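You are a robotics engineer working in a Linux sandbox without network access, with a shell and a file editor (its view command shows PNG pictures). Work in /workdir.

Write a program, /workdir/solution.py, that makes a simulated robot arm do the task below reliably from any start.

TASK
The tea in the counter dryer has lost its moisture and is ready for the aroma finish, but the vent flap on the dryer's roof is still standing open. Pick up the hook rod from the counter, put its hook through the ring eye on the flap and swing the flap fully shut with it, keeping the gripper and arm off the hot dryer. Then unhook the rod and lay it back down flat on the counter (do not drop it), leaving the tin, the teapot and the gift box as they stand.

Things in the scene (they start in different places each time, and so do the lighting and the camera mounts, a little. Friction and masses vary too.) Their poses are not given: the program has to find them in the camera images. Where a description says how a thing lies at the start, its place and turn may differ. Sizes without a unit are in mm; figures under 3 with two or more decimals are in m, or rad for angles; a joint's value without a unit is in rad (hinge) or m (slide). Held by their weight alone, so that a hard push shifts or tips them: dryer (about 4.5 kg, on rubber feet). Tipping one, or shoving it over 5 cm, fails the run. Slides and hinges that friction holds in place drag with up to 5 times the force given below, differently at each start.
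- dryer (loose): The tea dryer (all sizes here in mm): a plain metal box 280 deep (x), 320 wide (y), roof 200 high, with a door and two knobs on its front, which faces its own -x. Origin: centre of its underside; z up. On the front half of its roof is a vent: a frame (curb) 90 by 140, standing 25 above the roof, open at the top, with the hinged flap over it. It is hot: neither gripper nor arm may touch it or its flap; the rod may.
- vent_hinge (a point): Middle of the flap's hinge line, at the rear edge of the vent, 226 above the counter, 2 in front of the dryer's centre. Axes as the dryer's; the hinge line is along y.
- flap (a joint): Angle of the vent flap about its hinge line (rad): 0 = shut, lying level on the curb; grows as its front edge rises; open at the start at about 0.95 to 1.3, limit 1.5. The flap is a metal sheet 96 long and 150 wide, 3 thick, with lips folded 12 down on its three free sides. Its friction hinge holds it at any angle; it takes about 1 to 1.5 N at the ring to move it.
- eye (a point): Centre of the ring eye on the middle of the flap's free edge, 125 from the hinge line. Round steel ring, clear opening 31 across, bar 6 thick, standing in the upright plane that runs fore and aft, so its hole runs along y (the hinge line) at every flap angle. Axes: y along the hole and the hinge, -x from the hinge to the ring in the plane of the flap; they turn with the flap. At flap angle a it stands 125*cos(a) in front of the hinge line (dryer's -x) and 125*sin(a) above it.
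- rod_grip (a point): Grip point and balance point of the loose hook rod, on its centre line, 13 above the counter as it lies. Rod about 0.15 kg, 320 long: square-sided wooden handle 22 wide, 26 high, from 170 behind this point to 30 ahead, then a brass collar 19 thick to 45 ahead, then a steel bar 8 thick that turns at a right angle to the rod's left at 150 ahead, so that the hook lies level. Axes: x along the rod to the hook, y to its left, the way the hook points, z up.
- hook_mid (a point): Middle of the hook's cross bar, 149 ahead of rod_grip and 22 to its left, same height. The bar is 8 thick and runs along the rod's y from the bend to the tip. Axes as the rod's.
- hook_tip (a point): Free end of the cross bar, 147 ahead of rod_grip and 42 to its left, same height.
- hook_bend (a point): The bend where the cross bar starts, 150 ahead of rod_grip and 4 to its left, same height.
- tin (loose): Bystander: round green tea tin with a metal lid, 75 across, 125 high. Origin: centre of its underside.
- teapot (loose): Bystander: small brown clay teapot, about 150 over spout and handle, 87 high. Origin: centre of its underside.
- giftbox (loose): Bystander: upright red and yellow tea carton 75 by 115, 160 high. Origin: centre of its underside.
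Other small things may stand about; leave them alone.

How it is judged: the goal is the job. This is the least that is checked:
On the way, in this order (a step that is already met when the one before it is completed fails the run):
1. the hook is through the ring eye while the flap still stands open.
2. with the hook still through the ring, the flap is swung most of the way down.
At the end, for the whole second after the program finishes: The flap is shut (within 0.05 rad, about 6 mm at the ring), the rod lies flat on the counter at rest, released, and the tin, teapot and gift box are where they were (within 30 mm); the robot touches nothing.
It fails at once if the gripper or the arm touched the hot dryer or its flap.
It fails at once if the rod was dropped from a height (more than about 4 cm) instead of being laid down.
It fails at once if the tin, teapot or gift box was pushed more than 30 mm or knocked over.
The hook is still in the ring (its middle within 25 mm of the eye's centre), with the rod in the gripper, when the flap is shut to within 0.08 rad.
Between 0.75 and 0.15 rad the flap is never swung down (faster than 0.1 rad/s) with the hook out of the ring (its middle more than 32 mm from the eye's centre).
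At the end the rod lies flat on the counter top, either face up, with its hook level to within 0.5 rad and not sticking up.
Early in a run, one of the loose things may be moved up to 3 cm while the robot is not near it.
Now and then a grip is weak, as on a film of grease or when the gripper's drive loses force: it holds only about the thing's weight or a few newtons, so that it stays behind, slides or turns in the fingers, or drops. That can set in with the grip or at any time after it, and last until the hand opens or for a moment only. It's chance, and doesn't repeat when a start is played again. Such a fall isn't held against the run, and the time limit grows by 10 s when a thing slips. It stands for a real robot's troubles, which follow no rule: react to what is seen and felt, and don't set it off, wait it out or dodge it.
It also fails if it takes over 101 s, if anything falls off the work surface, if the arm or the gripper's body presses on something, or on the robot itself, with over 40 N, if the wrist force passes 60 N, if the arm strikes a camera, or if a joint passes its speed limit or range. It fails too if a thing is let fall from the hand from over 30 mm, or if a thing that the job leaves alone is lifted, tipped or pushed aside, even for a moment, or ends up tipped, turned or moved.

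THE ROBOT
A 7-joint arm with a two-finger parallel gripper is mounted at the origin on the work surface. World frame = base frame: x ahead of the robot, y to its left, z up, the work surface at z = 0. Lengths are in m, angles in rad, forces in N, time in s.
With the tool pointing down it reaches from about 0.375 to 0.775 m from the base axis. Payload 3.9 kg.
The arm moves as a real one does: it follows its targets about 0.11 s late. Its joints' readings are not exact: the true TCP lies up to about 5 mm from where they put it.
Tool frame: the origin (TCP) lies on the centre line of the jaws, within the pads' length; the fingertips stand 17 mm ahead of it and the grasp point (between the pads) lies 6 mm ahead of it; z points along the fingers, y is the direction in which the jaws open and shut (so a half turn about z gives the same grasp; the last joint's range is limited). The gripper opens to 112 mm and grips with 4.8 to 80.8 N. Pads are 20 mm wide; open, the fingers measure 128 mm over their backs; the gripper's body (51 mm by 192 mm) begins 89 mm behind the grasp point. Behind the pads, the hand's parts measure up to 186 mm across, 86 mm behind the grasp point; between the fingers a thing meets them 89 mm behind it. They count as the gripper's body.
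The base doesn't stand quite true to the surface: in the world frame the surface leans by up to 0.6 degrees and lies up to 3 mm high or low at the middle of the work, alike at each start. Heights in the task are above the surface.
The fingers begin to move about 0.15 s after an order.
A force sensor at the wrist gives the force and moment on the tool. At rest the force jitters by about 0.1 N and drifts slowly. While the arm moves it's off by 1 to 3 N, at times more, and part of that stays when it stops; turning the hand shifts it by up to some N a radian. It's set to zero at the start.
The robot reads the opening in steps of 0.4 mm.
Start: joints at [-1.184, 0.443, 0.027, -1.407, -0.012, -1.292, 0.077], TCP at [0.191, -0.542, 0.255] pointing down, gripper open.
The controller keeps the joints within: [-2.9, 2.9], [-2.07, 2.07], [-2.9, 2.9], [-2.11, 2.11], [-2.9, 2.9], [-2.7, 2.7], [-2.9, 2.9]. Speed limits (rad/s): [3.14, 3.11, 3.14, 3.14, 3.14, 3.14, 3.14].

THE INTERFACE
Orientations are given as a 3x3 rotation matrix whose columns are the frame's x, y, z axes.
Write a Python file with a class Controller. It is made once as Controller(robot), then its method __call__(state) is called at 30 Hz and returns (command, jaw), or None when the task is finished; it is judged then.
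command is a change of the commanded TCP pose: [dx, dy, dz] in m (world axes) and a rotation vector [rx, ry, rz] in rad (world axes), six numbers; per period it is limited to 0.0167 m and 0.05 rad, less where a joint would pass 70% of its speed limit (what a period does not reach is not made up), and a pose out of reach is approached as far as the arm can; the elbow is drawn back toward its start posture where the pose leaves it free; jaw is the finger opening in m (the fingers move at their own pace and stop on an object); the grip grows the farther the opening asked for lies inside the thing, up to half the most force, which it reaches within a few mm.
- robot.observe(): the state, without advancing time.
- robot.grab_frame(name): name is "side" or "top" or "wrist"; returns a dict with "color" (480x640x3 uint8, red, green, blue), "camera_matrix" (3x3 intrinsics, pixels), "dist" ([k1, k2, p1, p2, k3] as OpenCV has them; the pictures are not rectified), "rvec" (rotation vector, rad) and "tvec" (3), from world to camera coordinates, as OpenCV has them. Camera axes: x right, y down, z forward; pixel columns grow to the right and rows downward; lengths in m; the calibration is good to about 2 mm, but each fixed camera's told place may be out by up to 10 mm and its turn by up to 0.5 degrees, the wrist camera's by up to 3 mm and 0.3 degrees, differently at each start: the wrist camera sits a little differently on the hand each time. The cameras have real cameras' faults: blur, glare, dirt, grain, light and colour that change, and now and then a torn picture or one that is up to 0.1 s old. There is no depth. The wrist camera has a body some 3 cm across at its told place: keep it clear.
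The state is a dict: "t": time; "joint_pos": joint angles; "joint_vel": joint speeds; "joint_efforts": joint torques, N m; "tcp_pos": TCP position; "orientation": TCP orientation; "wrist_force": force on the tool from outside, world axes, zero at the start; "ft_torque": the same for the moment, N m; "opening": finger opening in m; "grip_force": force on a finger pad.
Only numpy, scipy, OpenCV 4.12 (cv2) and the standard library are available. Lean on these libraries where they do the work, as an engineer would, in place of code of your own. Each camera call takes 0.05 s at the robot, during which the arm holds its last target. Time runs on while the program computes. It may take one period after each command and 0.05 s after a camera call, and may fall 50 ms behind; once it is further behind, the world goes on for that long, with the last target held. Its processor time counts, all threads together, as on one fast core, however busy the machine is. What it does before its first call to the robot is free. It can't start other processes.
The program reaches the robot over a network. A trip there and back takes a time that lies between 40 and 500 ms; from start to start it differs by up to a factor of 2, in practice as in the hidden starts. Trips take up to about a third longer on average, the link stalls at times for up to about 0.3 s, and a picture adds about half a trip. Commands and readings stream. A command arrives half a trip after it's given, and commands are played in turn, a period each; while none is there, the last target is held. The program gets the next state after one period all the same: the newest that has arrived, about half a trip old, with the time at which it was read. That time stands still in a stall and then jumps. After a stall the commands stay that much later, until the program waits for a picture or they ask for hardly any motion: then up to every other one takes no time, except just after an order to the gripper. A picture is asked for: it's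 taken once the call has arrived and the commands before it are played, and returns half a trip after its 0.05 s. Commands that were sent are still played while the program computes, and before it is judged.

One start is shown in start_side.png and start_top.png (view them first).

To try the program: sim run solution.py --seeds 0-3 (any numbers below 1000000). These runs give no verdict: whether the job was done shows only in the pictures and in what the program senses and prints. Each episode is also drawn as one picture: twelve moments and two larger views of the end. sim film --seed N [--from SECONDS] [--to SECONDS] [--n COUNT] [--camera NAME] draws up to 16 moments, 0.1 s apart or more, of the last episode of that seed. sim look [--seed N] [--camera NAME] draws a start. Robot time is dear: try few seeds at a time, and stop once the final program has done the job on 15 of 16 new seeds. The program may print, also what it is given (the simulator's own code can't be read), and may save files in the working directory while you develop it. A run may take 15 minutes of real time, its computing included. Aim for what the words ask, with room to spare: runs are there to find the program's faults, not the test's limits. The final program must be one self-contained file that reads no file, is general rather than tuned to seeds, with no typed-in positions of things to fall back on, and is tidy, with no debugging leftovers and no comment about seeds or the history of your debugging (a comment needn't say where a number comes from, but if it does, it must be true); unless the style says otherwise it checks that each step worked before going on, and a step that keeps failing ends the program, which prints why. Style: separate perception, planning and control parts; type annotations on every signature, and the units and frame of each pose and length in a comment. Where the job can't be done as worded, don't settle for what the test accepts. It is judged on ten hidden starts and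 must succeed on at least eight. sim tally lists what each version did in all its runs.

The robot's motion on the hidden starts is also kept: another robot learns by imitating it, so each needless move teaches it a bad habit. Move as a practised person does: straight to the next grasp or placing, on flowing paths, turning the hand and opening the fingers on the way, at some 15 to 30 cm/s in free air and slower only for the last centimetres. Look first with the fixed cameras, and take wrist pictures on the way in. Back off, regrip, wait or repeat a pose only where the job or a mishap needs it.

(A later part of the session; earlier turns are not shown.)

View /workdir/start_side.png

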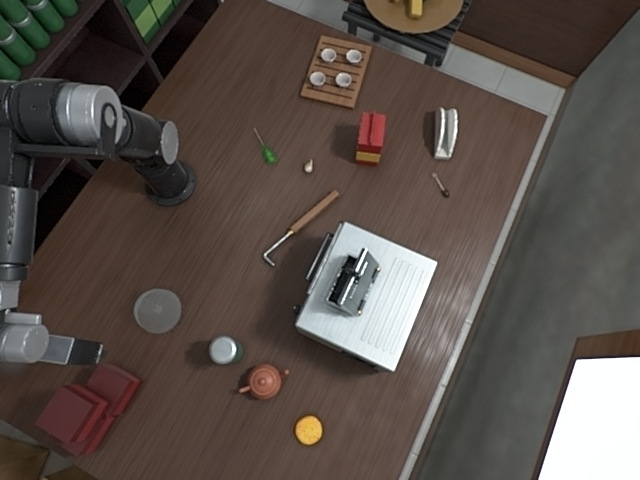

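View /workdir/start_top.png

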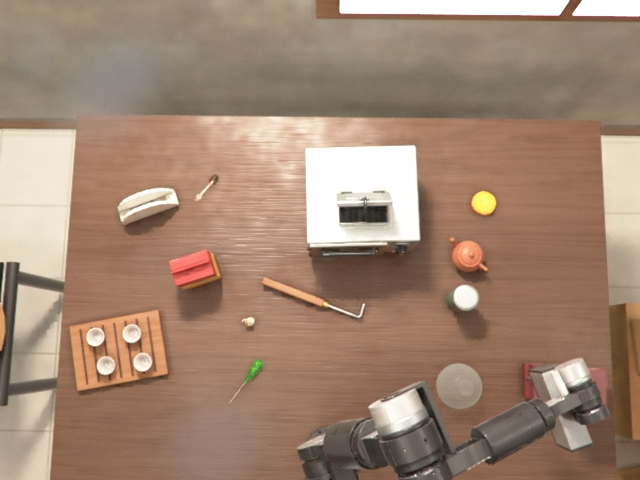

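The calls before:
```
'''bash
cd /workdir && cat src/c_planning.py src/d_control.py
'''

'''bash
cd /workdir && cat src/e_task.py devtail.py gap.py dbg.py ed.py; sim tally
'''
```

```text
# ======================================================================================
# Planning
# ======================================================================================

SHOULDER = np.array([0.0, 0.0, 0.277])  # m, world
WRIST_ABOVE_TCP = 0.334  # m, along the hand's z
WRIST_RANGE = (0.39, 0.82)  # m, from the shoulder
MAX_HAND_TURN = 2.7  # rad, hand's yaw away from the direction in which the arm reaches

HOVER_HEIGHT = 0.32  # m, world: TCP height of the look at the rod, well above the roof
TIP_GAP = 0.006  # m, from the fingertips to the counter at a grasp
GRASP_HEIGHT = TIP_GAP + FINGERTIP - HANDLE_HALF_HEIGHT  # m, TCP over the rod's centre line
FINGER_SLACK = 0.0045  # m, from the handle to a finger that reaches in behind it
DRAG_SPOTS = (-0.07, -0.14, 0.12)  # m, ahead of the balance point: where else to take hold
CAGE_JAW = 0.036  # m, opening that holds the rod loosely between the fingers
GRASP_JAW = 0.088  # m, opening that takes in a rod moved by 3 cm since it was last seen
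RELEASE_JAW = 0.046  # m, opening for letting go
RELEASE_GAP = 0.003  # m, left under the rod, as a firm grip would press it hard into the counter
WANTED_GAP, LEAST_GAP = 0.018, 0.003  # m, from the hand to the dryer
REGRIP, UNSAFE = 1.0, 10.0  # costs of taking hold twice, and of a move that must not be made
SHOVE = 0.03  # m, by which the rod or the dryer may be moved early on
CLUTTER_DOUBT = 0.015  # m, extra room for things seen only by a fixed camera

HOOKING_PITCH = -0.15  # rad, of the rod as it enters the ring: pointing up a little
ASIDE = 0.047  # m, from the ring to the hook's middle before it enters
PULL_SLOPE = 0.55  # rad, steepest the rod can hang from the shut ring and clear the door handle

FAST, SWING, SLOW = 0.28, 0.12, 0.06  # m/s
TURN_ARM = 0.21  # m of path that a turn of 1 rad counts for
ACCELERATION = 0.7  # m/s^2
PERIOD = 1 / 30

# Solid parts of the dryer as (low, high) corners in m in the dryer frame.
DRYER_BOXES = np.array([
    [(-0.143, -0.160, 0.000), (0.140, 0.160, 0.200)],  # housing
    [(-0.151, -0.075, 0.010), (-0.140, 0.160, 0.192)],  # door
    [(-0.180, -0.042, 0.158), (-0.140, 0.124, 0.182)],  # door handle
    [(-0.167, -0.140, 0.080), (-0.140, -0.100, 0.180)],  # knobs
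    [(-0.098, -0.075, 0.200), (0.005, 0.075, 0.370)],  # vent and open flap
])


@dataclass(frozen=True)
class Waypoint:
    """A hand pose (world), the speed (m/s) on the way there and the jaw opening (m) on arrival."""

    hand: Array
    speed: float = FAST
    jaw: float | None = None  # None: as before
    blend: float = 0.0  # m before the waypoint at which the path may start to cut the corner


@dataclass(frozen=True)
class Grasp:
    """Hand poses (world) on the way down to the rod."""

    above: Array
    near: Array  # fingertips just above the handle's height
    entry: Array  # fingers beside the rod
    final: Array  # upright and centred on the rod
    opening: float  # m
    tight: bool  # whether a finger comes so near the handle that it needs a close look first
    spot: float  # m, ahead of the rod's balance point
    gap: float  # m, least distance of the hand from the dryer on the way
    cost: float


def box_surface(low: Vector, high: Vector, step: float) -> Array:
    """Points (m) about a step apart on the faces of a box."""
    ticks = [np.linspace(a, b, int(np.ceil(abs(b - a) / step)) + 1) for a, b in zip(low, high)]
    grid = np.stack(np.meshgrid(*ticks), -1).reshape(-1, 3)
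    return grid[(np.isclose(grid, low) | np.isclose(grid, high)).any(1)]


def wrist_surface() -> Array:
    """Points (m, hand frame) on the gripper's body, the wrist camera and the wrist."""
    rings = [(0.05 * np.cos(t), 0.05 * np.sin(t), z)
             for t in np.arange(0, 2 * np.pi, 0.4) for z in np.arange(0.19, 0.31, 0.025)]
    return np.vstack([box_surface((-0.026, -0.096, 0.080), (0.026, 0.096, 0.185), 0.014), rings,
                      box_surface(CAMERA_MOUNT[:3] - 0.016, CAMERA_MOUNT[:3] + 0.016, 0.016)])


WRIST_POINTS = wrist_surface()
FINGER_POINTS = np.vstack([  # m, the left finger from its pad's face
    box_surface((-PAD_HALF, 0, -FINGERTIP), (PAD_HALF, 0.008, 0.035), 0.02),
    box_surface((-0.014, 0, 0.035), (0.014, 0.012, 0.080), 0.02)])
ROD_POINTS = np.vstack([  # m, rod frame
    box_surface((HANDLE_BUTT, -0.011, -0.013), (COLLAR_FRONT, 0.011, 0.013), 0.03),
    np.linspace((COLLAR_FRONT, 0, 0), HOOK_BEND + (BAR_RADIUS, 0, 0), 8),
    np.linspace(HOOK_BEND, HOOK_TIP + BAR_RADIUS, 4)])


def hand_points(hand: Array, opening: float) -> Array:
    """Points (m, world) on the surface of the hand at a pose (world) and jaw opening (m)."""
    finger = FINGER_POINTS + (0, opening / 2, 0)
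    return place(hand, np.vstack([WRIST_POINTS, finger, finger * (1, -1, 1)]))


def reachable(hand: Array, spare: float = 0.0) -> bool:
    """Whether the arm can take a hand pose (world), with a distance (m) to spare at the wrist."""
    wrist = place(hand, (0, 0, WRIST_ABOVE_TCP)) - SHOULDER
    return (WRIST_RANGE[0] + spare < np.linalg.norm(wrist) < WRIST_RANGE[1] - spare
            and abs(hand[3] - np.arctan2(hand[1], hand[0])) < MAX_HAND_TURN + 0.1)


@dataclass
class Scene:
    """What is known of the counter; poses are in the world frame."""

    dryer: Array
    rod: Array
    clutter: Clutter

    def dryer_gap(self, points: Array) -> float:
        """Least distance (m) of points (m, world) from the dryer, up to 4 cm; below 0 inside it."""
        local = (points - self.dryer[:3]) @ axes(self.dryer)
        low, high = DRYER_BOXES[:, 0], DRYER_BOXES[:, 1]
        local = local[((local > low.min(0) - 0.04) & (local < high.max(0) + 0.04)).all(1)][:, None]
        beyond = np.maximum(low - local, local - high)
        outside = np.sqrt((np.maximum(beyond, 0) ** 2).sum(2))
        return float((outside + np.minimum(beyond.max(2), 0)).min(initial=0.04))

    def crowding(self, points: Array) -> float:
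        """Cost of coming nearer than wanted to anything with these points (m, world).

        It is at least UNSAFE if they might touch the dryer.
        """
        gap = self.dryer_gap(points)
        to_clutter = self.clutter.distance(points).min() - CLUTTER_DOUBT
        return (3 * max(1 - gap / WANTED_GAP, 0) ** 2 + 60 * max(WANTED_GAP - gap, 0)
                + 40 * max(WANTED_GAP - to_clutter, 0) + UNSAFE * (gap < LEAST_GAP))

    def brushing(self, rod: Array) -> float:
        """Cost of having the rod, at a pose (world), near the clutter."""
        return 60 * max(0.025 - self.clutter.distance(place(rod, ROD_POINTS)).min(), 0)

    def outward(self, point: Array) -> tuple[Array, float]:
        """Level direction (world) and distance (m) from the dryer's wall to a point (m, world)."""
        local = place(invert(self.dryer), point)[:2]
        half = np.array([DRYER_HALF_DEPTH, DRYER_HALF_WIDTH])
        away = local - np.clip(local, -half, half)
        distance = float(np.linalg.norm(away))
        return axes(self.dryer) @ (np.r_[away / distance, 0] if distance else (-1, 0, 0)), distance


def moved(frame: Array, shift: Vector) -> Array:
    """A pose shifted by a vector (m) in its parent's axes."""
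    return frame + np.r_[shift, 0, 0, 0]


def along(hands: Sequence[Array], spacing: float) -> list[Array]:
    """Poses about a spacing (m) apart on the straight legs between poses."""
    weights = np.r_[1, 1, 1, [TURN_ARM] * 3]
    return [hand for a, b in zip(hands, hands[1:]) for hand in
            np.linspace(a, b, int(np.linalg.norm((b - a) * weights) / spacing) + 1, False)]


def entry_pose(side: int, twist: float, lean: float, opening: float) -> Array:
    """Hand pose with one finger just beside the handle, in a level frame on the rod's centre line.

    That finger is on the rod's left (side 1) or right (-1). The hand is twisted about the vertical
    and leans about its jaw axis (rad); the jaw opening (m) puts the other finger well away.
    """
    hand = pose(yaw=twist, pitch=lean)
    tip_height = TIP_GAP + PAD_HALF * abs(np.sin(lean))
    overhang = PAD_HALF / np.cos(lean) + (2 * HANDLE_HALF_HEIGHT - tip_height) * abs(np.tan(lean))
    beside = HANDLE_HALF_WIDTH + FINGER_SLACK + overhang * abs(np.sin(twist))
    # A twisted pad meets the handle with one edge; that edge is put at the grasp spot.
    ahead = side * np.sign(twist) * (overhang * np.cos(twist) - 0.4 * PAD_HALF)
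    tip = np.array([ahead, side * beside, tip_height - HANDLE_HALF_HEIGHT])
    return moved(hand, tip - place(hand, (0, side * opening / 2, -FINGERTIP)))


@dataclass(frozen=True)
class Entry:
    """One way to get the fingers down beside the rod."""

    effort: float
    hand: Array  # pose in a level frame on the rod's centre line
    opening: float  # m
    sweep: float  # m, by which closing the jaws there would move the rod
    tight: bool  # whether a finger comes so near the handle that it needs a close look first


def entries(side: int) -> list[Entry]:
    """Ways to put a finger on the rod's left (side 1) or right (-1), plainest first."""
    ways = [Entry(0.0, pose(z=GRASP_HEIGHT), GRASP_JAW, 0.0, False),
            Entry(0.1, pose(y=-side * 0.01, z=GRASP_HEIGHT), JAW_MAX, 0.01, False)]
    ways += [Entry(0.2 + 2 * sweep, pose(y=-side * sweep, z=GRASP_HEIGHT), opening, sweep, True)
             for sweep, opening in ((0.0, 0.05), (0.02, 0.08), (0.03, 0.1))]
    for twist, lean, opening in product(np.arange(-5, 6) * 0.21, (0, 0.2, 0.4, 0.55),
                                        (0.085, JAW_MAX)):
        straddles = opening * np.cos(twist) - 0.05 * abs(np.sin(twist)) * (0.4 + lean) > 0.03
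        if straddles and (twist or not lean):
            hand = entry_pose(side, twist, -side * np.sign(twist) * lean, opening)
            ways.append(Entry(0.3 + 0.5 * abs(twist) + 0.6 * lean + opening, hand, opening,
                              opening / 2 - HANDLE_HALF_WIDTH - FINGER_SLACK, True))
    return sorted(ways, key=lambda way: way.effort)


ENTRIES = {side: entries(side) for side in (1, -1)}


def plan_grasp_at(scene: Scene, spot: float, best_cost: float) -> Grasp | None:
    """The simplest grasp a distance (m) ahead of the rod's balance point that beats a cost, if any.

    The hand is too wide to stand over a rod that lies close to the dryer. It then reaches in with
    one finger behind the rod, and draws the rod out as it rights itself and closes.
    """
    centre = place(scene.rod, (spot, 0, 0))
    heading = np.arctan2(centre[1], centre[0])
    turn = np.clip(wrap(scene.rod[3] - heading), -MAX_HAND_TURN, MAX_HAND_TURN)
    rod = pose(*centre, yaw=heading + turn)

    def closings(side: int) -> list[tuple[float, float, Array]]:
        """Cost, distance drawn (m) and upright hand pose (world) of each place to close at."""
        options = []
        # Held off its balance point, the rod may be swung about its other end instead.
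        levers = (np.inf, spot - (HANDLE_BUTT if spot > 0 else HOOK_BEND[0])) if spot else (np.inf,)
        for draw, lever in product(np.arange(0.0, 0.125, 0.01), levers):
            hand = compose(rod, pose(y=-side * draw, z=GRASP_HEIGHT, yaw=-side * draw / lever))
            if reachable(hand):
                drawn = compose(hand, pose(-spot, 0, -GRASP_HEIGHT, roll=scene.rod[5]))
                crowding = scene.crowding(hand_points(hand, CAGE_JAW))
                options.append((crowding + (draw > 0) * scene.brushing(drawn) + 5 * draw, draw, hand))
        return sorted(options, key=lambda option: option[0])

    best = None
    away = scene.outward(centre)[0] @ axes(rod)[:, 1]
    for side in (-1, 1) if away > 0 else (1, -1):
        endings = closings(side)
        for way in ENTRIES[side]:
            effort, opening, entry = way.effort, way.opening, compose(rod, way.hand)
            usable = [ending for ending in endings if ending[1] > way.sweep - 0.002]
            if not usable or effort + usable[0][0] >= best_cost or not reachable(entry):
                continue
            closing, draw, final = usable[0]
            if effort + 5 * draw + scene.crowding(hand_points(entry, opening)) >= best_cost:
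                continue
            back = axes(entry)[:, 2]
            above, near = moved(entry, 0.13 * back), moved(entry, 0.04 * back)
            passed = [hand_points(h, opening)
                      for h in along([hover_pose(scene, above[3]), above, near, entry], 0.05)]
            passed += [hand_points(entry + u * (final - entry), opening + u * (CAGE_JAW - opening))
                       for u in (0.0, 0.33, 0.67)]
            points = np.vstack([*passed, hand_points(final, CAGE_JAW)])
            cost = effort + max(closing, 5 * draw + scene.crowding(points))
            if cost < best_cost and reachable(above):
                best = Grasp(above, near, entry, final, opening, way.tight, spot,
                             scene.dryer_gap(points), cost)
                best_cost = cost
    return best


def plan_grasp(scene: Scene) -> Grasp | None:
    """A grasp at the rod's balance point or, if that is much worse, one to drag the rod out by."""
    best = plan_grasp_at(scene, 0.0, UNSAFE)
    to_beat = best.cost - REGRIP if best else UNSAFE
    for spot in DRAG_SPOTS:
        if to_beat > 1 and (grasp := plan_grasp_at(scene, spot, to_beat)):
            best, to_beat = grasp, grasp.cost
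    return best


def plan_drag(scene: Scene, hand: Array) -> Array:
    """Level shift (m, world) by which a hand (pose, world) that holds the rod on the counter should
    drag it, to leave room for a plain grasp at its balance point."""

    def cost(shift: Array) -> float:
        plain = np.r_[scene.rod[:2] + shift[:2], hand[2:]]
        if not (reachable(plain) and reachable(moved(hand, shift))):
            return np.inf
        rods = [moved(scene.rod, share * shift) for share in (0.3, 0.65, 1.0)]
        hands = [hand_points(moved(hand, share * shift), RELEASE_JAW) for share in (0.5, 1.0)]
        return (4 * np.linalg.norm(shift) + sum(map(scene.brushing, rods))
                + 100 * max(0.005 - scene.dryer_gap(place(rods[-1], ROD_POINTS)), 0)
                + min(scene.crowding(hand_points(plain, GRASP_JAW)), 3)
                + scene.crowding(np.vstack(hands)))

    steps = np.arange(-0.1, 0.11, 0.02)
    return min((axes(hand) @ (x, y, 0) for x, y in product(steps, steps)), key=cost)


def hover_pose(scene: Scene, yaw: float) -> Array:
    """Upright hand pose (world) at a yaw (rad), from which the wrist camera sees the whole rod
    and, if the dryer is near, the edge of its roof."""
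    out, distance = scene.outward(scene.rod[:3])
    x, y, _ = scene.rod[:3] + out * (max(distance - 0.03, 0.08) - distance)
    return pose(x, y, HOVER_HEIGHT, yaw)


def plan_carry(scene: Scene, low: Array, high: Array, held: Array) -> list[Array]:
    """Via poses (hand, world) between a pose with the rod on the counter and one at the dryer.

    held is the rod's pose in the hand frame. The rod rises clear of what overhangs it and turns
    in earnest only above the bystanders.
    """
    out, _ = scene.outward(low[:3])
    options = []
    retreats = [(0.0, 0.0), (0.01, 0.03), (0.02, 0.06), (0.04, 0.06), (0.05, 0.085)]
    for (early, retreat), rise, back in product(retreats, (0.16, 0.22, 0.3, 0.38), (0, 0.06, 0.13)):
        first = moved(low, early * out + (0, 0, 0.035))
        second = moved(low, retreat * out + (0, 0, 0.12))
        third = moved(low, retreat * out + (0, 0, rise))
        fourth = moved(third + 0.7 * (high - third), -back * axes(scene.dryer)[:, 0])
        fourth[2] = high[2] - 0.15 * (high[2] - third[2])
        options.append((3 * (early + retreat) + rise + 3 * back, [first, second, third, fourth]))
    best, best_cost = options[0][1], np.inf
    for effort, vias in sorted(options, key=lambda option: option[0]):
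        if effort >= best_cost:
            break
        hands = along([*vias, high], 0.025)
        rod = np.vstack([place(hand, place(held, ROD_POINTS)) for hand in hands])
        cost = (effort + 70 * max(0.014 - scene.dryer_gap(rod), 0)
                + 50 * max(0.025 - scene.clutter.distance(rod).min(), 0))
        if cost < best_cost and reachable(vias[0]) and reachable(vias[1]):
            cost += scene.crowding(np.vstack([hand_points(h, 0.03) for h in hands[::2]]))
            if cost < best_cost:
                best, best_cost = vias, cost
    return best


def flowing(hands: Sequence[Array]) -> list[Waypoint]:
    """Waypoints through hand poses (world), their corners cut the wider the higher they are."""
    return [Waypoint(hand, blend=min(0.4 * hand[2], 0.08)) for hand in hands]


def hook_pose(dryer: Array, held: Array, spot: Vector, pitch: float = HOOKING_PITCH) -> Array:
    """Hand pose (world) that has the hook's middle at a spot (m, dryer frame), along the hinge.

    held is the rod's pose in the hand frame; pitch (rad) lowers the hook end of the rod.
    """
    rod = pose(pitch=pitch, roll=0.0 if hook_side(held) > 0 else np.pi)
    rod = moved(rod, spot - place(rod, HOOK_MID))
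    return compose(compose(dryer, rod), invert(held))


def hook_side(held: Array) -> int:
    """1 if the hook of the rod (pose, hand frame) points to the hand's left, else -1."""
    return 1 if np.cos(held[5]) > 0 else -1


def look_pose(dryer: Array, held: Array, angle: float) -> Array:
    """Hand pose (world) above the ring at a flap angle (rad), with the ring in the wrist's view."""
    return hook_pose(dryer, held, eye_centre(angle) + (0.03, -hook_side(held) * ASIDE, 0.10))


def swing_pitch(scene: Scene, held: Array) -> float:
    """The steepest pitch (rad) at which the rod can point up at the ring of the shut flap.

    The pads resist only about 4 N across the hook before the rod pivots between them, and the
    flap may drag with more. A rod that points up at the ring draws it down by its length instead.
    """
    for pitch in np.arange(-0.4, HOOKING_PITCH - 0.01, 0.05):
        hand = hook_pose(scene.dryer, held, eye_centre(0.0) - (0, 0, 0.025), pitch)
        rod = place(compose(hand, held), ROD_POINTS)
        if reachable(hand, spare=0.04) and scene.clutter.distance(rod).min() > 0.025:
            return float(pitch)
    return HOOKING_PITCH


def swing_pose(dryer: Array, held: Array, angle: float, last_pitch: float) -> Array:
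    """Hand pose (world) with the hook on the ring's arc at an angle (rad) about the hinge."""
    pitch = np.interp(angle, (0.0, 0.9), (last_pitch, HOOKING_PITCH))
    return hook_pose(dryer, held, eye_centre(angle), pitch)


def pressed_pose(dryer: Array, held: Array, hand: Array) -> Array:
    """The hand pose (world) moved down and back further than the shut ring can let it go."""
    length = HOOK_MID[0] - held[0] + RING_PLAY + 0.008
    slope = np.array([np.cos(PULL_SLOPE), 0, np.sin(PULL_SLOPE)])
    grip = place(invert(dryer), place(hand, (0, 0, held[2])))
    return moved(hand, axes(dryer) @ ((eye_centre(0.0) - length * slope - grip) * (1, 0, 1)))


def plan_lay_down(scene: Scene, rest: Array, held: Array) -> Array:
    """Hand pose (world) that lays the rod where the hand pose `rest` took it from.

    If the rod has pivoted in the hand, the hand leans to match as far as there is room;
    the counter levels the rest.
    """
    for lean in (-held[4], -held[4] / 2, 0.0):
        hand = rest + pose(pitch=lean, z=RELEASE_GAP + PAD_HALF * abs(lean))
        if reachable(hand) and scene.crowding(hand_points(hand, RELEASE_JAW)) < 0.5:
            break
    return hand


def trajectory(start: Array, jaw: float, path: Sequence[Waypoint]) -> Array:
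    """Rows of hand pose (world) and jaw opening (m), one a period, from rest to rest."""
    weights = np.r_[1, 1, 1, [TURN_ARM] * 3, 0.8]
    knots = [np.r_[start, jaw]]
    for waypoint in path:
        knots.append(np.r_[waypoint.hand, knots[-1][6] if waypoint.jaw is None else waypoint.jaw])
    lengths = np.linalg.norm(np.diff(knots, axis=0) * weights, axis=1) + 1e-9

    points, limits = [knots[0]], [0.0]
    for i, waypoint in enumerate(path):
        corner = knots[i + 1]
        cut = min(waypoint.blend, lengths[i] / 2, lengths[i + 1] / 2) if i + 1 < len(path) else 0
        leave = corner + (knots[i] - corner) * cut / lengths[i]
        piece = list(np.linspace(points[-1], leave, int(lengths[i] / 0.002) + 3)[1:])
        limits += [waypoint.speed] * len(piece)
        if cut:
            join = corner + (knots[i + 2] - corner) * cut / lengths[i + 1]
            u = np.linspace(0, 1, int(cut / 0.001) + 3)[1:, None]
            piece += list((1 - u) ** 2 * leave + 2 * u * (1 - u) * corner + u ** 2 * join)
            bend = np.linalg.norm((leave - 2 * corner + join) * weights) / (2 * cut ** 2) + 1e-9
            speeds = np.linspace(waypoint.speed, path[i + 1].speed, len(u))
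            limits += list(np.minimum(speeds, np.sqrt(1.5 * ACCELERATION / bend)))
        else:
            limits[-1] = 0.0
        points += piece

    steps = np.linalg.norm(np.diff(points, axis=0) * weights, axis=1) + 1e-9
    reach = 2 * ACCELERATION * np.r_[0, np.cumsum(steps)]
    squares = np.square(limits)
    squares = np.minimum(np.minimum.accumulate(squares - reach) + reach,
                         np.minimum.accumulate((squares + reach)[::-1])[::-1] - reach)
    speeds = np.sqrt(np.maximum(squares, 0))
    times = np.r_[0, np.cumsum(2 * steps / (speeds[:-1] + speeds[1:] + 1e-6))]
    ticks = np.linspace(0, times[-1], int(times[-1] / PERIOD) + 2)[1:]
    return np.column_stack([np.interp(ticks, times, column) for column in np.transpose(points)])


# ======================================================================================
# Control
# ======================================================================================

FIRM_JAW = 0.0  # m, opening asked for to grip with the most force
SETTLE = 0.2  # s, for the arm to catch up with its target before a wrist picture
LAST_START = 78.0  # s, after which there is no time for another go
ATTEMPTS = 5


class Setback(Exception):
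    """A step did not work, but another go may."""


class Stuck(Exception):
    """The job cannot go on."""


class Arm:
    """Turns waypoints into the robot's commands and keeps track of what it was last told."""

    def __init__(self, robot: Any) -> None:
        self.robot = robot
        self.states: deque[dict[str, Any]] = deque([robot.observe()], maxlen=5)
        x, y, _ = self.state["tcp_pos"]
        self.target = pose(yaw=np.arctan2(y, x))  # hand pose, world
        self.target = self.measured()
        self.jaw = float(self.state["opening"])  # m
        self.camera_shift: Array | None = None  # m, hand frame: the wrist camera's mounting error
        self.delay = 0.5  # s, from a command to the reading that shows its effect

    @property
    def state(self) -> dict[str, Any]:
        """The latest readings."""
        return self.states[-1]

    def measured(self) -> Array:
        """The hand's pose (world) by the latest readings."""
        rotation = self.state["orientation"] @ TURN_OVER
        return pose_from(self.state["tcp_pos"], rotation, self.target[3])

    def force(self) -> Array:
        """The force on the hand (N, world), with its jitter filtered out."""
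        return np.median([state["wrist_force"] for state in self.states], axis=0)

    def bump(self, limit: float) -> Callable[[], bool]:
        """A test of whether the force has changed by more than a limit (N) since now."""
        before = self.force()
        return lambda: bool(np.linalg.norm(self.force() - before) > limit)

    def arrived(self) -> bool:
        """Whether the readings have caught up with the target."""
        return bool(np.linalg.norm(self.state["tcp_pos"] - self.target[:3]) < 0.005)

    def empty(self) -> bool:
        """Whether the fingers have closed on nothing."""
        return self.state["opening"] < BAR_RADIUS

    def grip_failing(self) -> bool:
        """Whether the fingers have lost the handle or most of their force."""
        return (self.state["opening"] < 1.6 * HANDLE_HALF_WIDTH
                or max(state["grip_force"] for state in self.states) < 20)

    def step(self, hand: Array) -> Command:
        """The command that takes the target to a hand pose (world) in one period."""
        turn = Rotation.from_matrix(axes(hand) @ axes(self.target).T).as_rotvec()
        command = np.r_[hand[:3] - self.target[:3], turn]
        self.target = hand.copy()
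        return command, self.jaw

    def follow(self, path: Sequence[Waypoint], halt: Callable[[], bool] = bool) -> Steps:
        """Run through waypoints. Returns False if halt() stopped it on the way."""
        for row in trajectory(self.target, self.jaw, path):
            if halt():
                return False
            self.jaw = float(row[6])
            yield self.step(row[:6])
        return True

    def wait(self, seconds: float, until: Callable[[], bool] = bool) -> Steps:
        """Hold still for a time (s) or until a condition holds. Returns whether it does."""
        for _ in range(round(seconds / PERIOD)):
            if until():
                break
            yield self.step(self.target)
        return until()

    def view(self, camera: str) -> View:
        """A picture from the named camera. The time it takes shows the link's delay."""
        asked = self.state["t"]
        view = View(self.robot.grab_frame(camera))
        self.states.append(self.robot.observe())
        self.delay = float(np.clip((self.delay + self.state["t"] - asked) / 2, 0.25, 0.9))
        return view

    def wrist_view(self) -> tuple[View, Array]:
        """A wrist picture, taken at rest, with the gripper masked out; and the hand's pose (world)."""
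        view = self.view("wrist")
        hand = hand_of(view, self.target[3])
        if np.linalg.norm(hand[:3] - self.target[:3]) > 0.008:  # a joint limit held the arm back
            self.target = hand.copy()
        if self.camera_shift is None and self.state["opening"] > RELEASE_JAW:
            self.camera_shift = camera_error(view, hand, self.state["opening"])
        if self.camera_shift is not None:
            view.centre = view.centre + axes(hand) @ self.camera_shift
        hide_hand(view, hand, self.state["opening"])
        return view, hand
```

```text
class Task:
    """The job as a sequence of checked steps; each step yields the robot's commands."""

    def __init__(self, arm: Arm) -> None:
        self.arm = arm
        self.home = arm.target.copy()  # hand pose (world) that hides nothing from the fixed cameras
        self.scene: Scene
        self.first_side: View | None = None  # kept for as long as the dryer may yet be moved
        self.rest = pose()  # hand pose (world) in which the rod was taken from the counter
        self.held: Array | None = None  # the rod's pose in the hand frame, while it is held
        self.route: list[Array] | None = None  # hand poses (world) back down to self.rest
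        self.flap_angle = 1.12  # rad: midway through its open range until it has been seen
        self.drag = 7.5  # N, the flap's drag at the ring: the most it can be until it is felt
        self.shut = False
        self.dropped = False

    def run(self) -> Steps:
        """The whole job, with another go after a setback."""
        try:
            self.survey()
            for _ in range(ATTEMPTS):
                if (yield from self.attempt()):
                    print("Done: the flap is shut and the rod lies on the counter.")
                    return
                if self.arm.state["t"] > LAST_START:
                    break
            raise Stuck("the setbacks above used up the attempts or the time")
        except Stuck as reason:
            print(f"Stopped: {reason}.")

    def attempt(self) -> Steps:
        """One go, ending with an empty hand. Returns whether the job is done."""
        try:
            if self.dropped:
                yield from self.find_dropped_rod()
                if self.shut:
                    return True
            yield from self.pick_up()
            yield from self.shut_flap()
        except Setback as setback:
            print(f"Setback at {self.arm.state['t']:.1f} s: {setback}.")
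        if self.held is not None:
            yield from self.lay_down()
        return self.shut and not self.dropped

    # ---- Looking

    def survey(self) -> None:
        """Find the dryer, the rod and the clutter with the fixed cameras."""
        self.first_side = self.arm.view("side")
        for camera in ("top", "top", "side"):
            view = self.arm.view(camera)
            dryer, dryer_score = find_dryer(view)
            rod, rod_score = find_rod(view)
            if dryer_score > 0.45 and rod_score > 0.55:
                dryer, _ = fit_dryer(view, dryer, self.flap_angle, COARSE)
                rod, _ = fit_lying_rod(view, rod, COARSE, 0.0)
                self.scene = Scene(dryer, rod, find_clutter(view, dryer, rod))
                return
        raise Stuck("the fixed cameras do not show both the dryer and the rod")

    def find_dropped_rod(self) -> Steps:
        """Find the rod anew, moving out of the cameras' way only if the arm hides it."""
        arm = self.arm
        for parked in (False, True):
            if parked:
                up = np.r_[arm.target[:2], max(arm.target[2], HOVER_HEIGHT), arm.target[3], 0, 0]
                yield from arm.follow([Waypoint(up, blend=0.05), Waypoint(self.home)])
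            for camera in ("side", "top"):
                view = arm.view(camera)
                rod, score = find_rod(view)
                if score > 0.65 and self.scene.outward(rod[:3])[1] > 0:
                    self.scene.rod, _ = fit_lying_rod(view, rod, COARSE, 0.0)
                    self.dropped = False
                    return
        raise Stuck("the dropped rod is not to be seen lying on the counter")

    def look_at_rod(self) -> None:
        """Measure the rod, and the dryer if it shows, from above: either may have been moved."""
        scene = self.scene
        for _ in range(2):
            view, _ = self.arm.wrist_view()
            rough, score = find_rod(view, scene.rod)
            rod, quality = fit_lying_rod(view, rough, FINE, 0.004)
            if score > 0.45 and quality > 0.6:
                break
        else:
            self.dropped = True
            raise Setback("the rod is not where it was seen")
        rough, score = find_dryer(view, scene.dryer)
        rough[2] = rod[2] - HANDLE_HALF_HEIGHT
        dryer, quality = fit_dryer(view, rough, self.flap_angle, FINE)
        if score < 0.06 or quality < 0.6:
            dryer = np.r_[scene.dryer[:2], rough[2], scene.dryer[3:]]
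        elif np.linalg.norm((dryer - scene.dryer - rod + scene.rod)[:2]) > 0.012:
            self.first_side = None  # only one thing gets moved, and that has happened
        scene.rod, scene.dryer = rod, dryer

    def dryer_from_side(self, view: View) -> Array:
        """The dryer's pose (world) in a side picture; it carries that camera's error."""
        return fit_dryer(view, find_dryer(view, self.scene.dryer)[0], 0.0, COARSE)[0]

    def dryer_shift(self) -> Array:
        """How far (m, world) the dryer has been moved since the first side picture."""
        first, self.first_side = self.first_side, None
        return (self.dryer_from_side(self.arm.view("side")) - self.dryer_from_side(first))[:3]

    def look_closely(self, spot: float) -> Array:
        """Measure the rod from just above it. Returns how far (m, world) it lies from where it
        was thought to, at a spot (m) ahead of its balance point."""
        known = self.scene.rod
        for _ in range(2):
            view, _ = self.arm.wrist_view()
            starts = (known, np.r_[find_rod(view, known)[0][:4], known[4:]])
            fits = [fit(view, turned_rod_edges, start, (0.004, 0.004, 0.002, 0.02, 0, 0),
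                        (14, 7, 3)) for start in starts]
            rod, quality = fits[fits[1][1] > fits[0][1] + 0.03]
            if quality > 0.5:
                self.scene.rod = rod
                return place(rod, (spot, 0, 0)) - place(known, (spot, 0, 0))
        raise Setback("the rod does not show between the fingers")

    def look_at_flap(self) -> None:
        """Check that the rod has kept its place in the hand, and measure the dryer and its flap."""
        span = (self.flap_angle - 0.28, self.flap_angle + 0.28)
        for _ in range(3):
            view, hand = self.arm.wrist_view()
            shift, _ = rod_shift(view, hand, self.held)
            hide_held_rod(view, compose(hand, self.held))
            dryer, _ = find_dryer(view, self.scene.dryer)
            dryer, roof_quality = fit_dryer(view, dryer, self.flap_angle, FINE)
            dryer, angle, flap_quality = fit_flap(view, dryer, span, FINE[1:])
            if abs(shift) < 0.0015 and roof_quality > 0.5 and flap_quality > 0.35:
                self.scene.dryer, self.flap_angle = dryer, angle
                return
        raise Setback("the rod has slipped in the fingers" if abs(shift) >= 0.0015
                      else "the flap does not show clearly")

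    def flap_angle_from_side(self) -> float:
        """The flap's angle (rad) as the side camera sees it, good to about 0.1."""
        view = self.arm.view("side")
        return fit_flap(view, self.dryer_from_side(view), (0.0, 1.5), (2.0, 1.5))[1]

    # ---- Picking up

    def grasp_plan(self) -> Grasp:
        """A grasp for the scene as it is known now."""
        grasp = plan_grasp(self.scene)
        if grasp is None:
            raise Stuck("the rod cannot be reached without touching the dryer")
        return grasp

    def pick_up(self) -> Steps:
        """Take the rod at its balance point, first dragging it out if the dryer is in the way."""
        arm, scene = self.arm, self.scene
        rough = plan_grasp(scene)
        hover = hover_pose(scene, rough.above[3] if rough else arm.target[3])
        yield from arm.follow([*self.way_up(ROOF + 0.06),
                               Waypoint(hover, jaw=max(rough.opening if rough else 0, GRASP_JAW))])
        yield from arm.wait(SETTLE)
        self.look_at_rod()
        for regrip in (False, True, True):
            grasp = yield from self.approach(regrip)
            self.first_side = None
            yield from self.close_on_rod(grasp)
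            if grasp.spot:
                shift = plan_drag(scene, arm.target)
                yield from arm.follow([Waypoint(moved(arm.target, shift), SWING)], arm.bump(20))
                scene.rod = moved(scene.rod, shift)
            elif (yield from self.check_grip()):
                return
            yield from self.let_go()
        raise Setback("the rod could not be taken at its balance point")

    def approach(self, regrip: bool) -> Steps:
        """Plan a grasp and return it.

        The hand first stops just above the rod to correct the grasp if it is a tight one, if the
        hand has moved the rod, or if the dryer could still be moved into its way.
        """
        arm, scene = self.arm, self.scene
        for _ in range(3):
            grasp = self.grasp_plan()
            wary = self.first_side is not None and grasp.gap < SHOVE + LEAST_GAP
            if not (grasp.tight or regrip or wary):
                return grasp
            off = scene.outward(grasp.near[:3])[0] * wary * (SHOVE + LEAST_GAP - grasp.gap)
            stop = replace(grasp, above=moved(grasp.above, off), near=moved(grasp.near, off))
            yield from arm.follow([*self.way_down(stop), Waypoint(stop.near, jaw=grasp.opening)])
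            yield from arm.wait(SETTLE)
            error = self.look_closely(grasp.spot)
            if wary and np.linalg.norm(shift := self.dryer_shift()) > 0.005:
                scene.dryer = moved(scene.dryer, shift)
            elif np.linalg.norm(error) < (0.007 if grasp.tight else 0.012):
                scene.dryer = moved(scene.dryer, error * (not regrip))  # a camera's error is shared
                return replace(grasp, near=moved(0.85 * grasp.near + 0.15 * grasp.entry, error),
                               entry=moved(grasp.entry, error), final=moved(grasp.final, error))
        raise Setback("the rod is never where it was last seen")

    def way_up(self, height: float) -> list[Waypoint]:
        """A waypoint that draws the hand back along its axis to about a height (m), if it is lower."""
        hand = self.arm.target
        up = moved(hand, (height - hand[2]) * axes(hand)[:, 2])
        return [Waypoint(up, blend=0.2 * height)] if hand[2] < height - 0.015 else []

    def way_down(self, grasp: Grasp) -> list[Waypoint]:
        """Waypoints before a grasp's near pose: straight across if the hand is low and has room."""
        if self.arm.target[2] < grasp.above[2]:
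            path = self.way_up(0.06)
            hands = along([self.arm.target, *(waypoint.hand for waypoint in path), grasp.near], 0.02)
            if self.scene.crowding(np.vstack([hand_points(h, grasp.opening) for h in hands])) < 1.5:
                return path
        return [*self.way_up(ROOF + 0.03 if self.arm.target[2] < ROOF else 0.0),
                Waypoint(grasp.above, jaw=grasp.opening, blend=0.05)]

    def close_on_rod(self, grasp: Grasp) -> Steps:
        """Go down beside the rod and close the fingers on it."""
        arm, scene = self.arm, self.scene
        close_by = np.linalg.norm(arm.target[:3] - grasp.near[:3]) < 0.045
        path = [] if close_by else self.way_down(grasp)
        path += [Waypoint(grasp.near, SLOW if close_by else FAST, grasp.opening, 0.012),
                 Waypoint(grasp.entry, SLOW if grasp.tight else 1.5 * SLOW),
                 Waypoint(grasp.final, 1.5 * SLOW, CAGE_JAW)]
        if not (yield from arm.follow(path, arm.bump(14))):
            yield from arm.follow([Waypoint(grasp.near, SLOW, grasp.opening)])
            raise Setback("the hand met something on its way to the rod")
        x, y, _ = place(grasp.final, (-grasp.spot, 0, 0))
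        scene.rod = pose(x, y, scene.rod[2], grasp.final[3], roll=scene.rod[5])
        arm.jaw = FIRM_JAW
        yield from arm.wait(0.45)

    def check_grip(self) -> Steps:
        """Measure where the rod lies in the hand. Returns whether it is held firmly, squarely
        and near its balance point."""
        arm = self.arm
        for _ in range(2):
            view, hand = arm.wrist_view()
            held = pose(z=self.scene.rod[2] - hand[2], roll=self.scene.rod[5])
            held[0], contrast = rod_shift(view, hand, held)
            if contrast > 3:
                break
        firm = yield from arm.wait(0.6, lambda: not arm.grip_failing())
        square = abs(arm.state["opening"] - 2 * HANDLE_HALF_WIDTH) < 0.0025
        if firm and square and abs(held[0]) < 0.02:
            self.held, self.rest = held, hand
            return True
        print(f"Poor grip at {arm.state['t']:.1f} s: taking hold again.")
        return False

    def let_go(self) -> Steps:
        """Open the fingers, and check that they have."""
        arm = self.arm
        arm.jaw, self.held = RELEASE_JAW, None
        if not (yield from arm.wait(2.5, lambda: arm.state["opening"] > 2.5 * HANDLE_HALF_WIDTH)):
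            raise Stuck("the fingers do not open")

    # ---- Shutting the flap

    def shut_flap(self) -> Steps:
        """Carry the rod to the flap, hook the ring, swing it shut and unhook."""
        arm = self.arm
        look = look_pose(self.scene.dryer, self.held, self.flap_angle)
        vias = plan_carry(self.scene, self.rest, look, self.held)
        if not (yield from arm.follow(flowing([*vias, look]), arm.grip_failing)):
            self.route = [via for via in vias[::-1] if via[2] < arm.target[2] - 0.01]
            raise Setback("the grip gave way while carrying")
        self.route = None
        yield from arm.wait(SETTLE)
        self.look_at_flap()
        yield from self.hook_ring()
        stop_felt = yield from self.swing()
        yield from self.unhook()
        if not stop_felt:
            raise Setback("the flap was not felt to reach its stop")
        if self.flap_angle_from_side() > 0.4 and (angle := self.flap_angle_from_side()) > 0.4:
            self.flap_angle = angle
            raise Setback("the flap is still open")
        self.shut = True

    def hook_ring(self) -> Steps:
        """Come down beside the ring and slide the hook through it."""
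        arm, dryer = self.arm, self.scene.dryer
        through = swing_pose(dryer, self.held, self.flap_angle, swing_pitch(self.scene, self.held))
        across = hook_side(self.held) * axes(dryer)[:, 1]
        beside = moved(through, -ASIDE * across)
        free = arm.force()

        def blocked() -> bool:
            return (free - arm.force()) @ across > 4.5 or arm.grip_failing()

        path = [Waypoint(beside, blend=0.012), Waypoint(through, SLOW)]
        if (yield from arm.follow(path, blocked)):
            yield from arm.wait(arm.delay + 0.2, lambda: arm.arrived() or blocked())
        if blocked():
            yield from arm.follow([Waypoint(beside, SLOW, blend=0.01),
                                   Waypoint(moved(beside, -0.08 * axes(dryer)[:, 0]))])
            raise Setback("the hook did not pass through the ring")

    def swing(self) -> Steps:
        """Draw the ring down its arc, then press on until the flap's stop is felt.

        Leaves the hook slack in the ring. Returns whether the stop was felt.
        """
        arm, dryer, held = self.arm, self.scene.dryer, self.held
        pitch, free = swing_pitch(self.scene, held), arm.force()
        lead = RING_PLAY / EYE_ARM  # rad by which the hook runs ahead of the flap
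        drags: list[float] = []
        stop: list[Array] = []  # the load (N, dryer frame) and hand pose (world) at the stop

        def ended() -> bool:
            load = (arm.force() - free) @ axes(dryer)
            hook = place(invert(dryer), place(compose(arm.measured(), held), HOOK_MID)) - HINGE
            angle = np.arctan2(hook[2], -hook[0]) + lead
            if 0.25 < angle < self.flap_angle - 0.2:
                drags.append(load @ (np.sin(angle), 0, np.cos(angle)))
                self.drag = max(float(np.median(drags)), 1.0)
            if angle < -0.015 and load[2] > self.drag + 1.3 or angle < 0.05 and load[2] > 12:
                stop[:] = stop or (load, arm.measured())
            return bool(stop or np.linalg.norm(load) > 28 or arm.grip_failing())

        def arc(start: float, end: float) -> list[Waypoint]:
            angles = np.linspace(start, end, int(abs(end - start) / 0.1) + 2)[1:]
            return [Waypoint(swing_pose(dryer, held, a, pitch), SWING, blend=0.01) for a in angles]

        path = arc(self.flap_angle, -lead)
        pressed = pressed_pose(dryer, held, path[-1].hand)
        creep = np.linalg.norm(pressed - path[-1].hand) / (6 * arm.delay)
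        path[-1] = replace(path[-1], speed=SLOW, blend=0.002)
        if (yield from arm.follow([*path, Waypoint(pressed, creep)], ended)):
            yield from arm.wait(arm.delay, ended)

        if stop:
            # The ring pushes the hook toward its own centre.
            load, hand = stop
            inward = axes(dryer) @ (load * (1, 0, 1)) / np.hypot(load[0], load[2])
            self.slack = np.r_[hand[:3] + 0.9 * RING_PLAY * inward, arm.target[3:]]
            sag = place(dryer, eye_centre(0.0)) - place(compose(self.slack, held), HOOK_MID)
            self.held = held + pose(pitch=-max(sag @ axes(self.slack)[:, 2], 0) / HOOK_MID[0])
            self.flap_angle = 0.0
            return True
        hook = place(invert(dryer), place(compose(arm.target, held), HOOK_MID)) - HINGE
        self.flap_angle = min(self.flap_angle_from_side(), self.flap_angle)
        if not arm.empty():
            yield from arm.follow(arc(np.arctan2(hook[2], -hook[0]), self.flap_angle), arm.bump(25))
        self.slack = arm.target
        return False

    def unhook(self) -> Steps:
        """Slide the hook out of the ring and draw it back from the dryer."""
        back, across, _ = axes(self.scene.dryer).T
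        beside = moved(self.slack, -ASIDE * hook_side(self.held) * across)
        clear = moved(beside, -0.05 * back + (0, 0, 0.015))
        path = [Waypoint(self.slack, SLOW), Waypoint(beside, 1.5 * SLOW, blend=0.012),
                Waypoint(clear)]
        before = self.arm.force()
        if not (yield from self.arm.follow(path, lambda: (self.arm.force() - before) @ across
                                           * hook_side(self.held) > 15)):
            raise Stuck("the hook is caught in the ring")

    # ---- Laying down

    def lay_down(self) -> Steps:
        """Lay the rod back where it was gripped, let go and lift the hand off it."""
        arm, scene, held = self.arm, self.scene, self.held
        low = plan_lay_down(scene, self.rest, held)
        vias = self.route
        if vias is None:
            vias = plan_carry(scene, low, arm.target, held)[::-1]
        path = [*flowing(vias), Waypoint(moved(low, (0, 0, 0.012)), 2 * SLOW, blend=0.005),
                Waypoint(low, 0.7 * SLOW)]
        bumped = arm.bump(25)
        landed = yield from arm.follow(path, lambda: arm.empty() or bumped())
        if arm.empty():
            print(f"The rod slipped out of the hand at {arm.state['t']:.1f} s.")
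            arm.jaw, self.held, self.dropped = GRASP_JAW, None, True
            yield from arm.wait(0.5)
            return
        if not landed and arm.target[2] > low[2] + 0.02:
            raise Stuck("the rod met something before it was down")
        yield from self.let_go()
        scene.rod = compose(self.rest, np.r_[held[:4], 0, held[5]])
        if self.shut:
            yield from arm.follow([Waypoint(moved(arm.target, (0, 0, 0.05)))])


class Controller:
    """The robot's entry point: called with the state each period until it returns None."""

    def __init__(self, robot: Any) -> None:
        self.arm = Arm(robot)
        self.task = Task(self.arm)
        self.steps = self.task.run()

    def __call__(self, state: dict[str, Any]) -> Command | None:
        self.arm.states.append(state)
        return next(self.steps, None)

import pickle as _p, os as _os, time as _t, sys as _s
np.set_printoptions(precision=4,suppress=True,linewidth=200)
_C=Controller
class _R:
    def __init__(s,r,f): s.r=r;s.f=f
    def observe(s): return s.r.observe()
    def grab_frame(s,n):
        fr=s.r.grab_frame(n);_p.dump(('pic',n,fr,dict(s.r.observe()),_s._getframe(2).f_code.co_name),s.f);return fr
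class Controller(_C):
    def __init__(s,robot):
        _os.makedirs('logs',exist_ok=True);s.name='logs/%d_%d.pk'%(len(_os.listdir('logs')),_os.getpid());s.f=open(s.name,'wb',0);print(s.name)
        super().__init__(_R(robot,s.f))
    def __call__(s,st):
        o=super().__call__(st);g=s.steps;n=[]
        while g is not None and getattr(g,'gi_frame',None): n.append(g.gi_code.co_name);g=g.gi_yieldfrom
        _p.dump(('st',getattr(s.task,'tag','/'.join(n[1:])),dict(st),s.arm.target.copy(),s.arm.jaw),s.f);return o

def _tap(name,fmt):
    f=globals()[name]
    def g(*a,**k):
        r=f(*a,**k);t=fmt(r,a)
        if t is not None: print(' ',name,t)
        return r
    globals()[name]=g
_tap('find_dryer',lambda r,a:'%.2f'%r[1]);_tap('find_rod',lambda r,a:'%.2f'%r[1])
for _n in('fit_dryer','fit_lying_rod'):_tap(_n,lambda r,a:'%s %.2f'%(r[0][:4] if not r[0][5] else r[0],r[1]))
_tap('fit_flap',lambda r,a:'%s a=%.3f %.2f'%(r[0][:4],r[1],r[2]));_tap('rod_shift',lambda r,a:'%.4f %.0f'%r);_tap('camera_error',lambda r,a:str(r))
_tap('plan_grasp',lambda r,a:'None' if r is None else 'gap %.3f spot %s tight %s w %.3f entry %s final %s'%(r.gap,r.spot,r.tight,r.opening,compose(invert(a[0].rod),r.entry)[3:5],compose(invert(a[0].rod),r.final)[:2]))
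_tap('plan_lay_down',lambda r,a:'held %s lean %.2f'%(a[2],r[4]))

_run=Task.run
def _verify(self):
    yield from _run(self)
    if not _os.path.exists('VERIFY'): return
    a=self.arm;Dr=self.scene.dryer;up=a.target.copy();up[2]=.3;up[4:]=0
    for i,y in enumerate((-.11,.075)):
        p=compose(Dr,pose(-.18,y,.30));yield from a.follow(([] if i else [Waypoint(up,blend=.05)])+[Waypoint(p,jaw=.1)]);yield from a.wait(.4)
        v,h=a.wrist_view();d,_=fit_dryer(v,Dr,0,FINE);fit_flap(v,d,(0,.4),FINE[1:])
Task.run=_verify
_sw=Task.swing
def _swing(self):
    r=yield from _sw(self);print('  swing',r,'drag %.1f delay %.2f t %.1f'%(self.drag,self.arm.delay,self.arm.state['t']));return r
_swing.__code__=_swing.__code__.replace(co_name='_');Task.swing=_swing
_lc=Task.look_closely
def _l(self,spot):
    r=_lc(self,spot);print('  close look',r);return r
Task.look_closely=_l
_tap('plan_drag',lambda r,a:str(r))

_ds=Task.dryer_shift
def _d(self):
    r=_ds(self);print('  dryer shift',r);return r
Task.dryer_shift=_d
from dbg import *
import re
S=load('abc')
for o in sys.argv[1:]:
  for blk in re.split(r'\n(?=seed \d+: )','\n'+open(o).read())[1:]:
    n=re.search(r'logs/(\d+_\d+)',blk)[1];m=re.findall(r'fit_flap \[(.*?)\] a=(1\.|0\.9)',blk)
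    if not m: print(blk.split('\n')[0],'no flap fit');continue
    D=S.pose(*map(float,m[0][0].split()));st,pics=readlog(n);sc=S.Scene(D,D,None)
    g=[(round(sc.dryer_gap(S.hand_points(S.pose_from(s['tcp_pos'],s['orientation']@S.TURN_OVER,0),s['opening'])),4),s['t'],tag[12:]) for _,tag,s,_,_ in st if tag.count('/')>1 and s['t']>5]
    F=[(round(float(np.linalg.norm(b[2]['wrist_force']-a[2]['wrist_force'])),1),b[2]['t'],b[1][12:]) for a,b in zip(st,st[12:])]
    print(blk.split('\n')[0][:26],n,'gap',min(g),'dF',max(F))
import sys,types,numpy as np,cv2,pickle,glob,time
def load(parts='abcd'):
    m=types.ModuleType('S');sys.modules['S']=m
    exec(compile(''.join(open(f).read() for f in sorted(glob.glob('src/*.py')) if f[4] in parts),'S','exec'),m.__dict__);return m
def draw(S,view,edges,k=2,reach=2.5):
    im=cv2.resize(np.clip(view.image[...,::-1],0,255).astype(np.uint8),None,fx=k,fy=k,interpolation=cv2.INTER_CUBIC)
    px=view.project(edges.points);f,l,s,sh=S.match(view,edges,reach)
    for p,a,b in zip(px,s,sh):
        if b: cv2.circle(im,tuple(np.rint(((p+.5)*k-.5)*8).astype(int)),10,(0,int(255*a),int(255*(1-a))),-1,cv2.LINE_AA,3)
    return im
def mosaic(a,n,f='m.png'):
    a=a+[a[0]*0]*(-len(a)%n);cv2.imwrite(f,np.vstack([np.hstack(a[i:i+n]) for i in range(0,len(a),n)]))
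def readlog(n):
    f=open(glob.glob(f'logs/{n}*.pk' if '_' in str(n) else f'logs/{n}_*.pk')[0],'rb');L=[]
    try:
        while 1: L.append(pickle.load(f))
    except Exception: pass
    return [l for l in L if l[0]=='st'],[l for l in L if l[0]=='pic']
def sub(f,a,b):
    s=open(f).read();assert s.count(a)==1,(s.count(a),a);open(f,'w').write(s.replace(a,b))
A,B,C,D=['src/a_geometry.py','src/b_perception.py','src/c_planning.py','src/d_control.py']
version 1, probe.py: 3 runs, on seeds 0,14,21; peak wrist force 0 N, highest fall 0 mm, largest shift of a thing to be left alone 0 mm
version 2, exp1.py: 1 runs, on seeds 24; peak wrist force 1 N, highest fall 0 mm, largest shift of a thing to be left alone 0 mm
version 3, exp2.py: 1 runs, on seeds 20; peak wrist force 68 N, highest fall 0 mm, largest shift of a thing to be left alone 0 mm
version 4, exp2.py: 1 runs, on seeds 48; peak wrist force 3 N, highest fall 1 mm, largest shift of a thing to be left alone 0 mm
version 5, dev.py: 1 runs, on seeds 2; peak wrist force 5 N, highest fall 2 mm, largest shift of a thing to be left alone 0 mm
version 6, dev.py: 3 runs, on seeds 1-3; peak wrist force 50 N, highest fall 0 mm, largest shift of a thing to be left alone 0 mm
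version 7, dev.py: 3 runs, on seeds 14,21,54; peak wrist force 16 N, highest fall 1 mm, largest shift of a thing to be left alone 29 mm
version 8, dev.py: 4 runs, on seeds 21,24,62,100; peak wrist force 12 N, highest fall 1 mm, largest shift of a thing to be left alone 0 mm
The program as it stands hasn't run.
```

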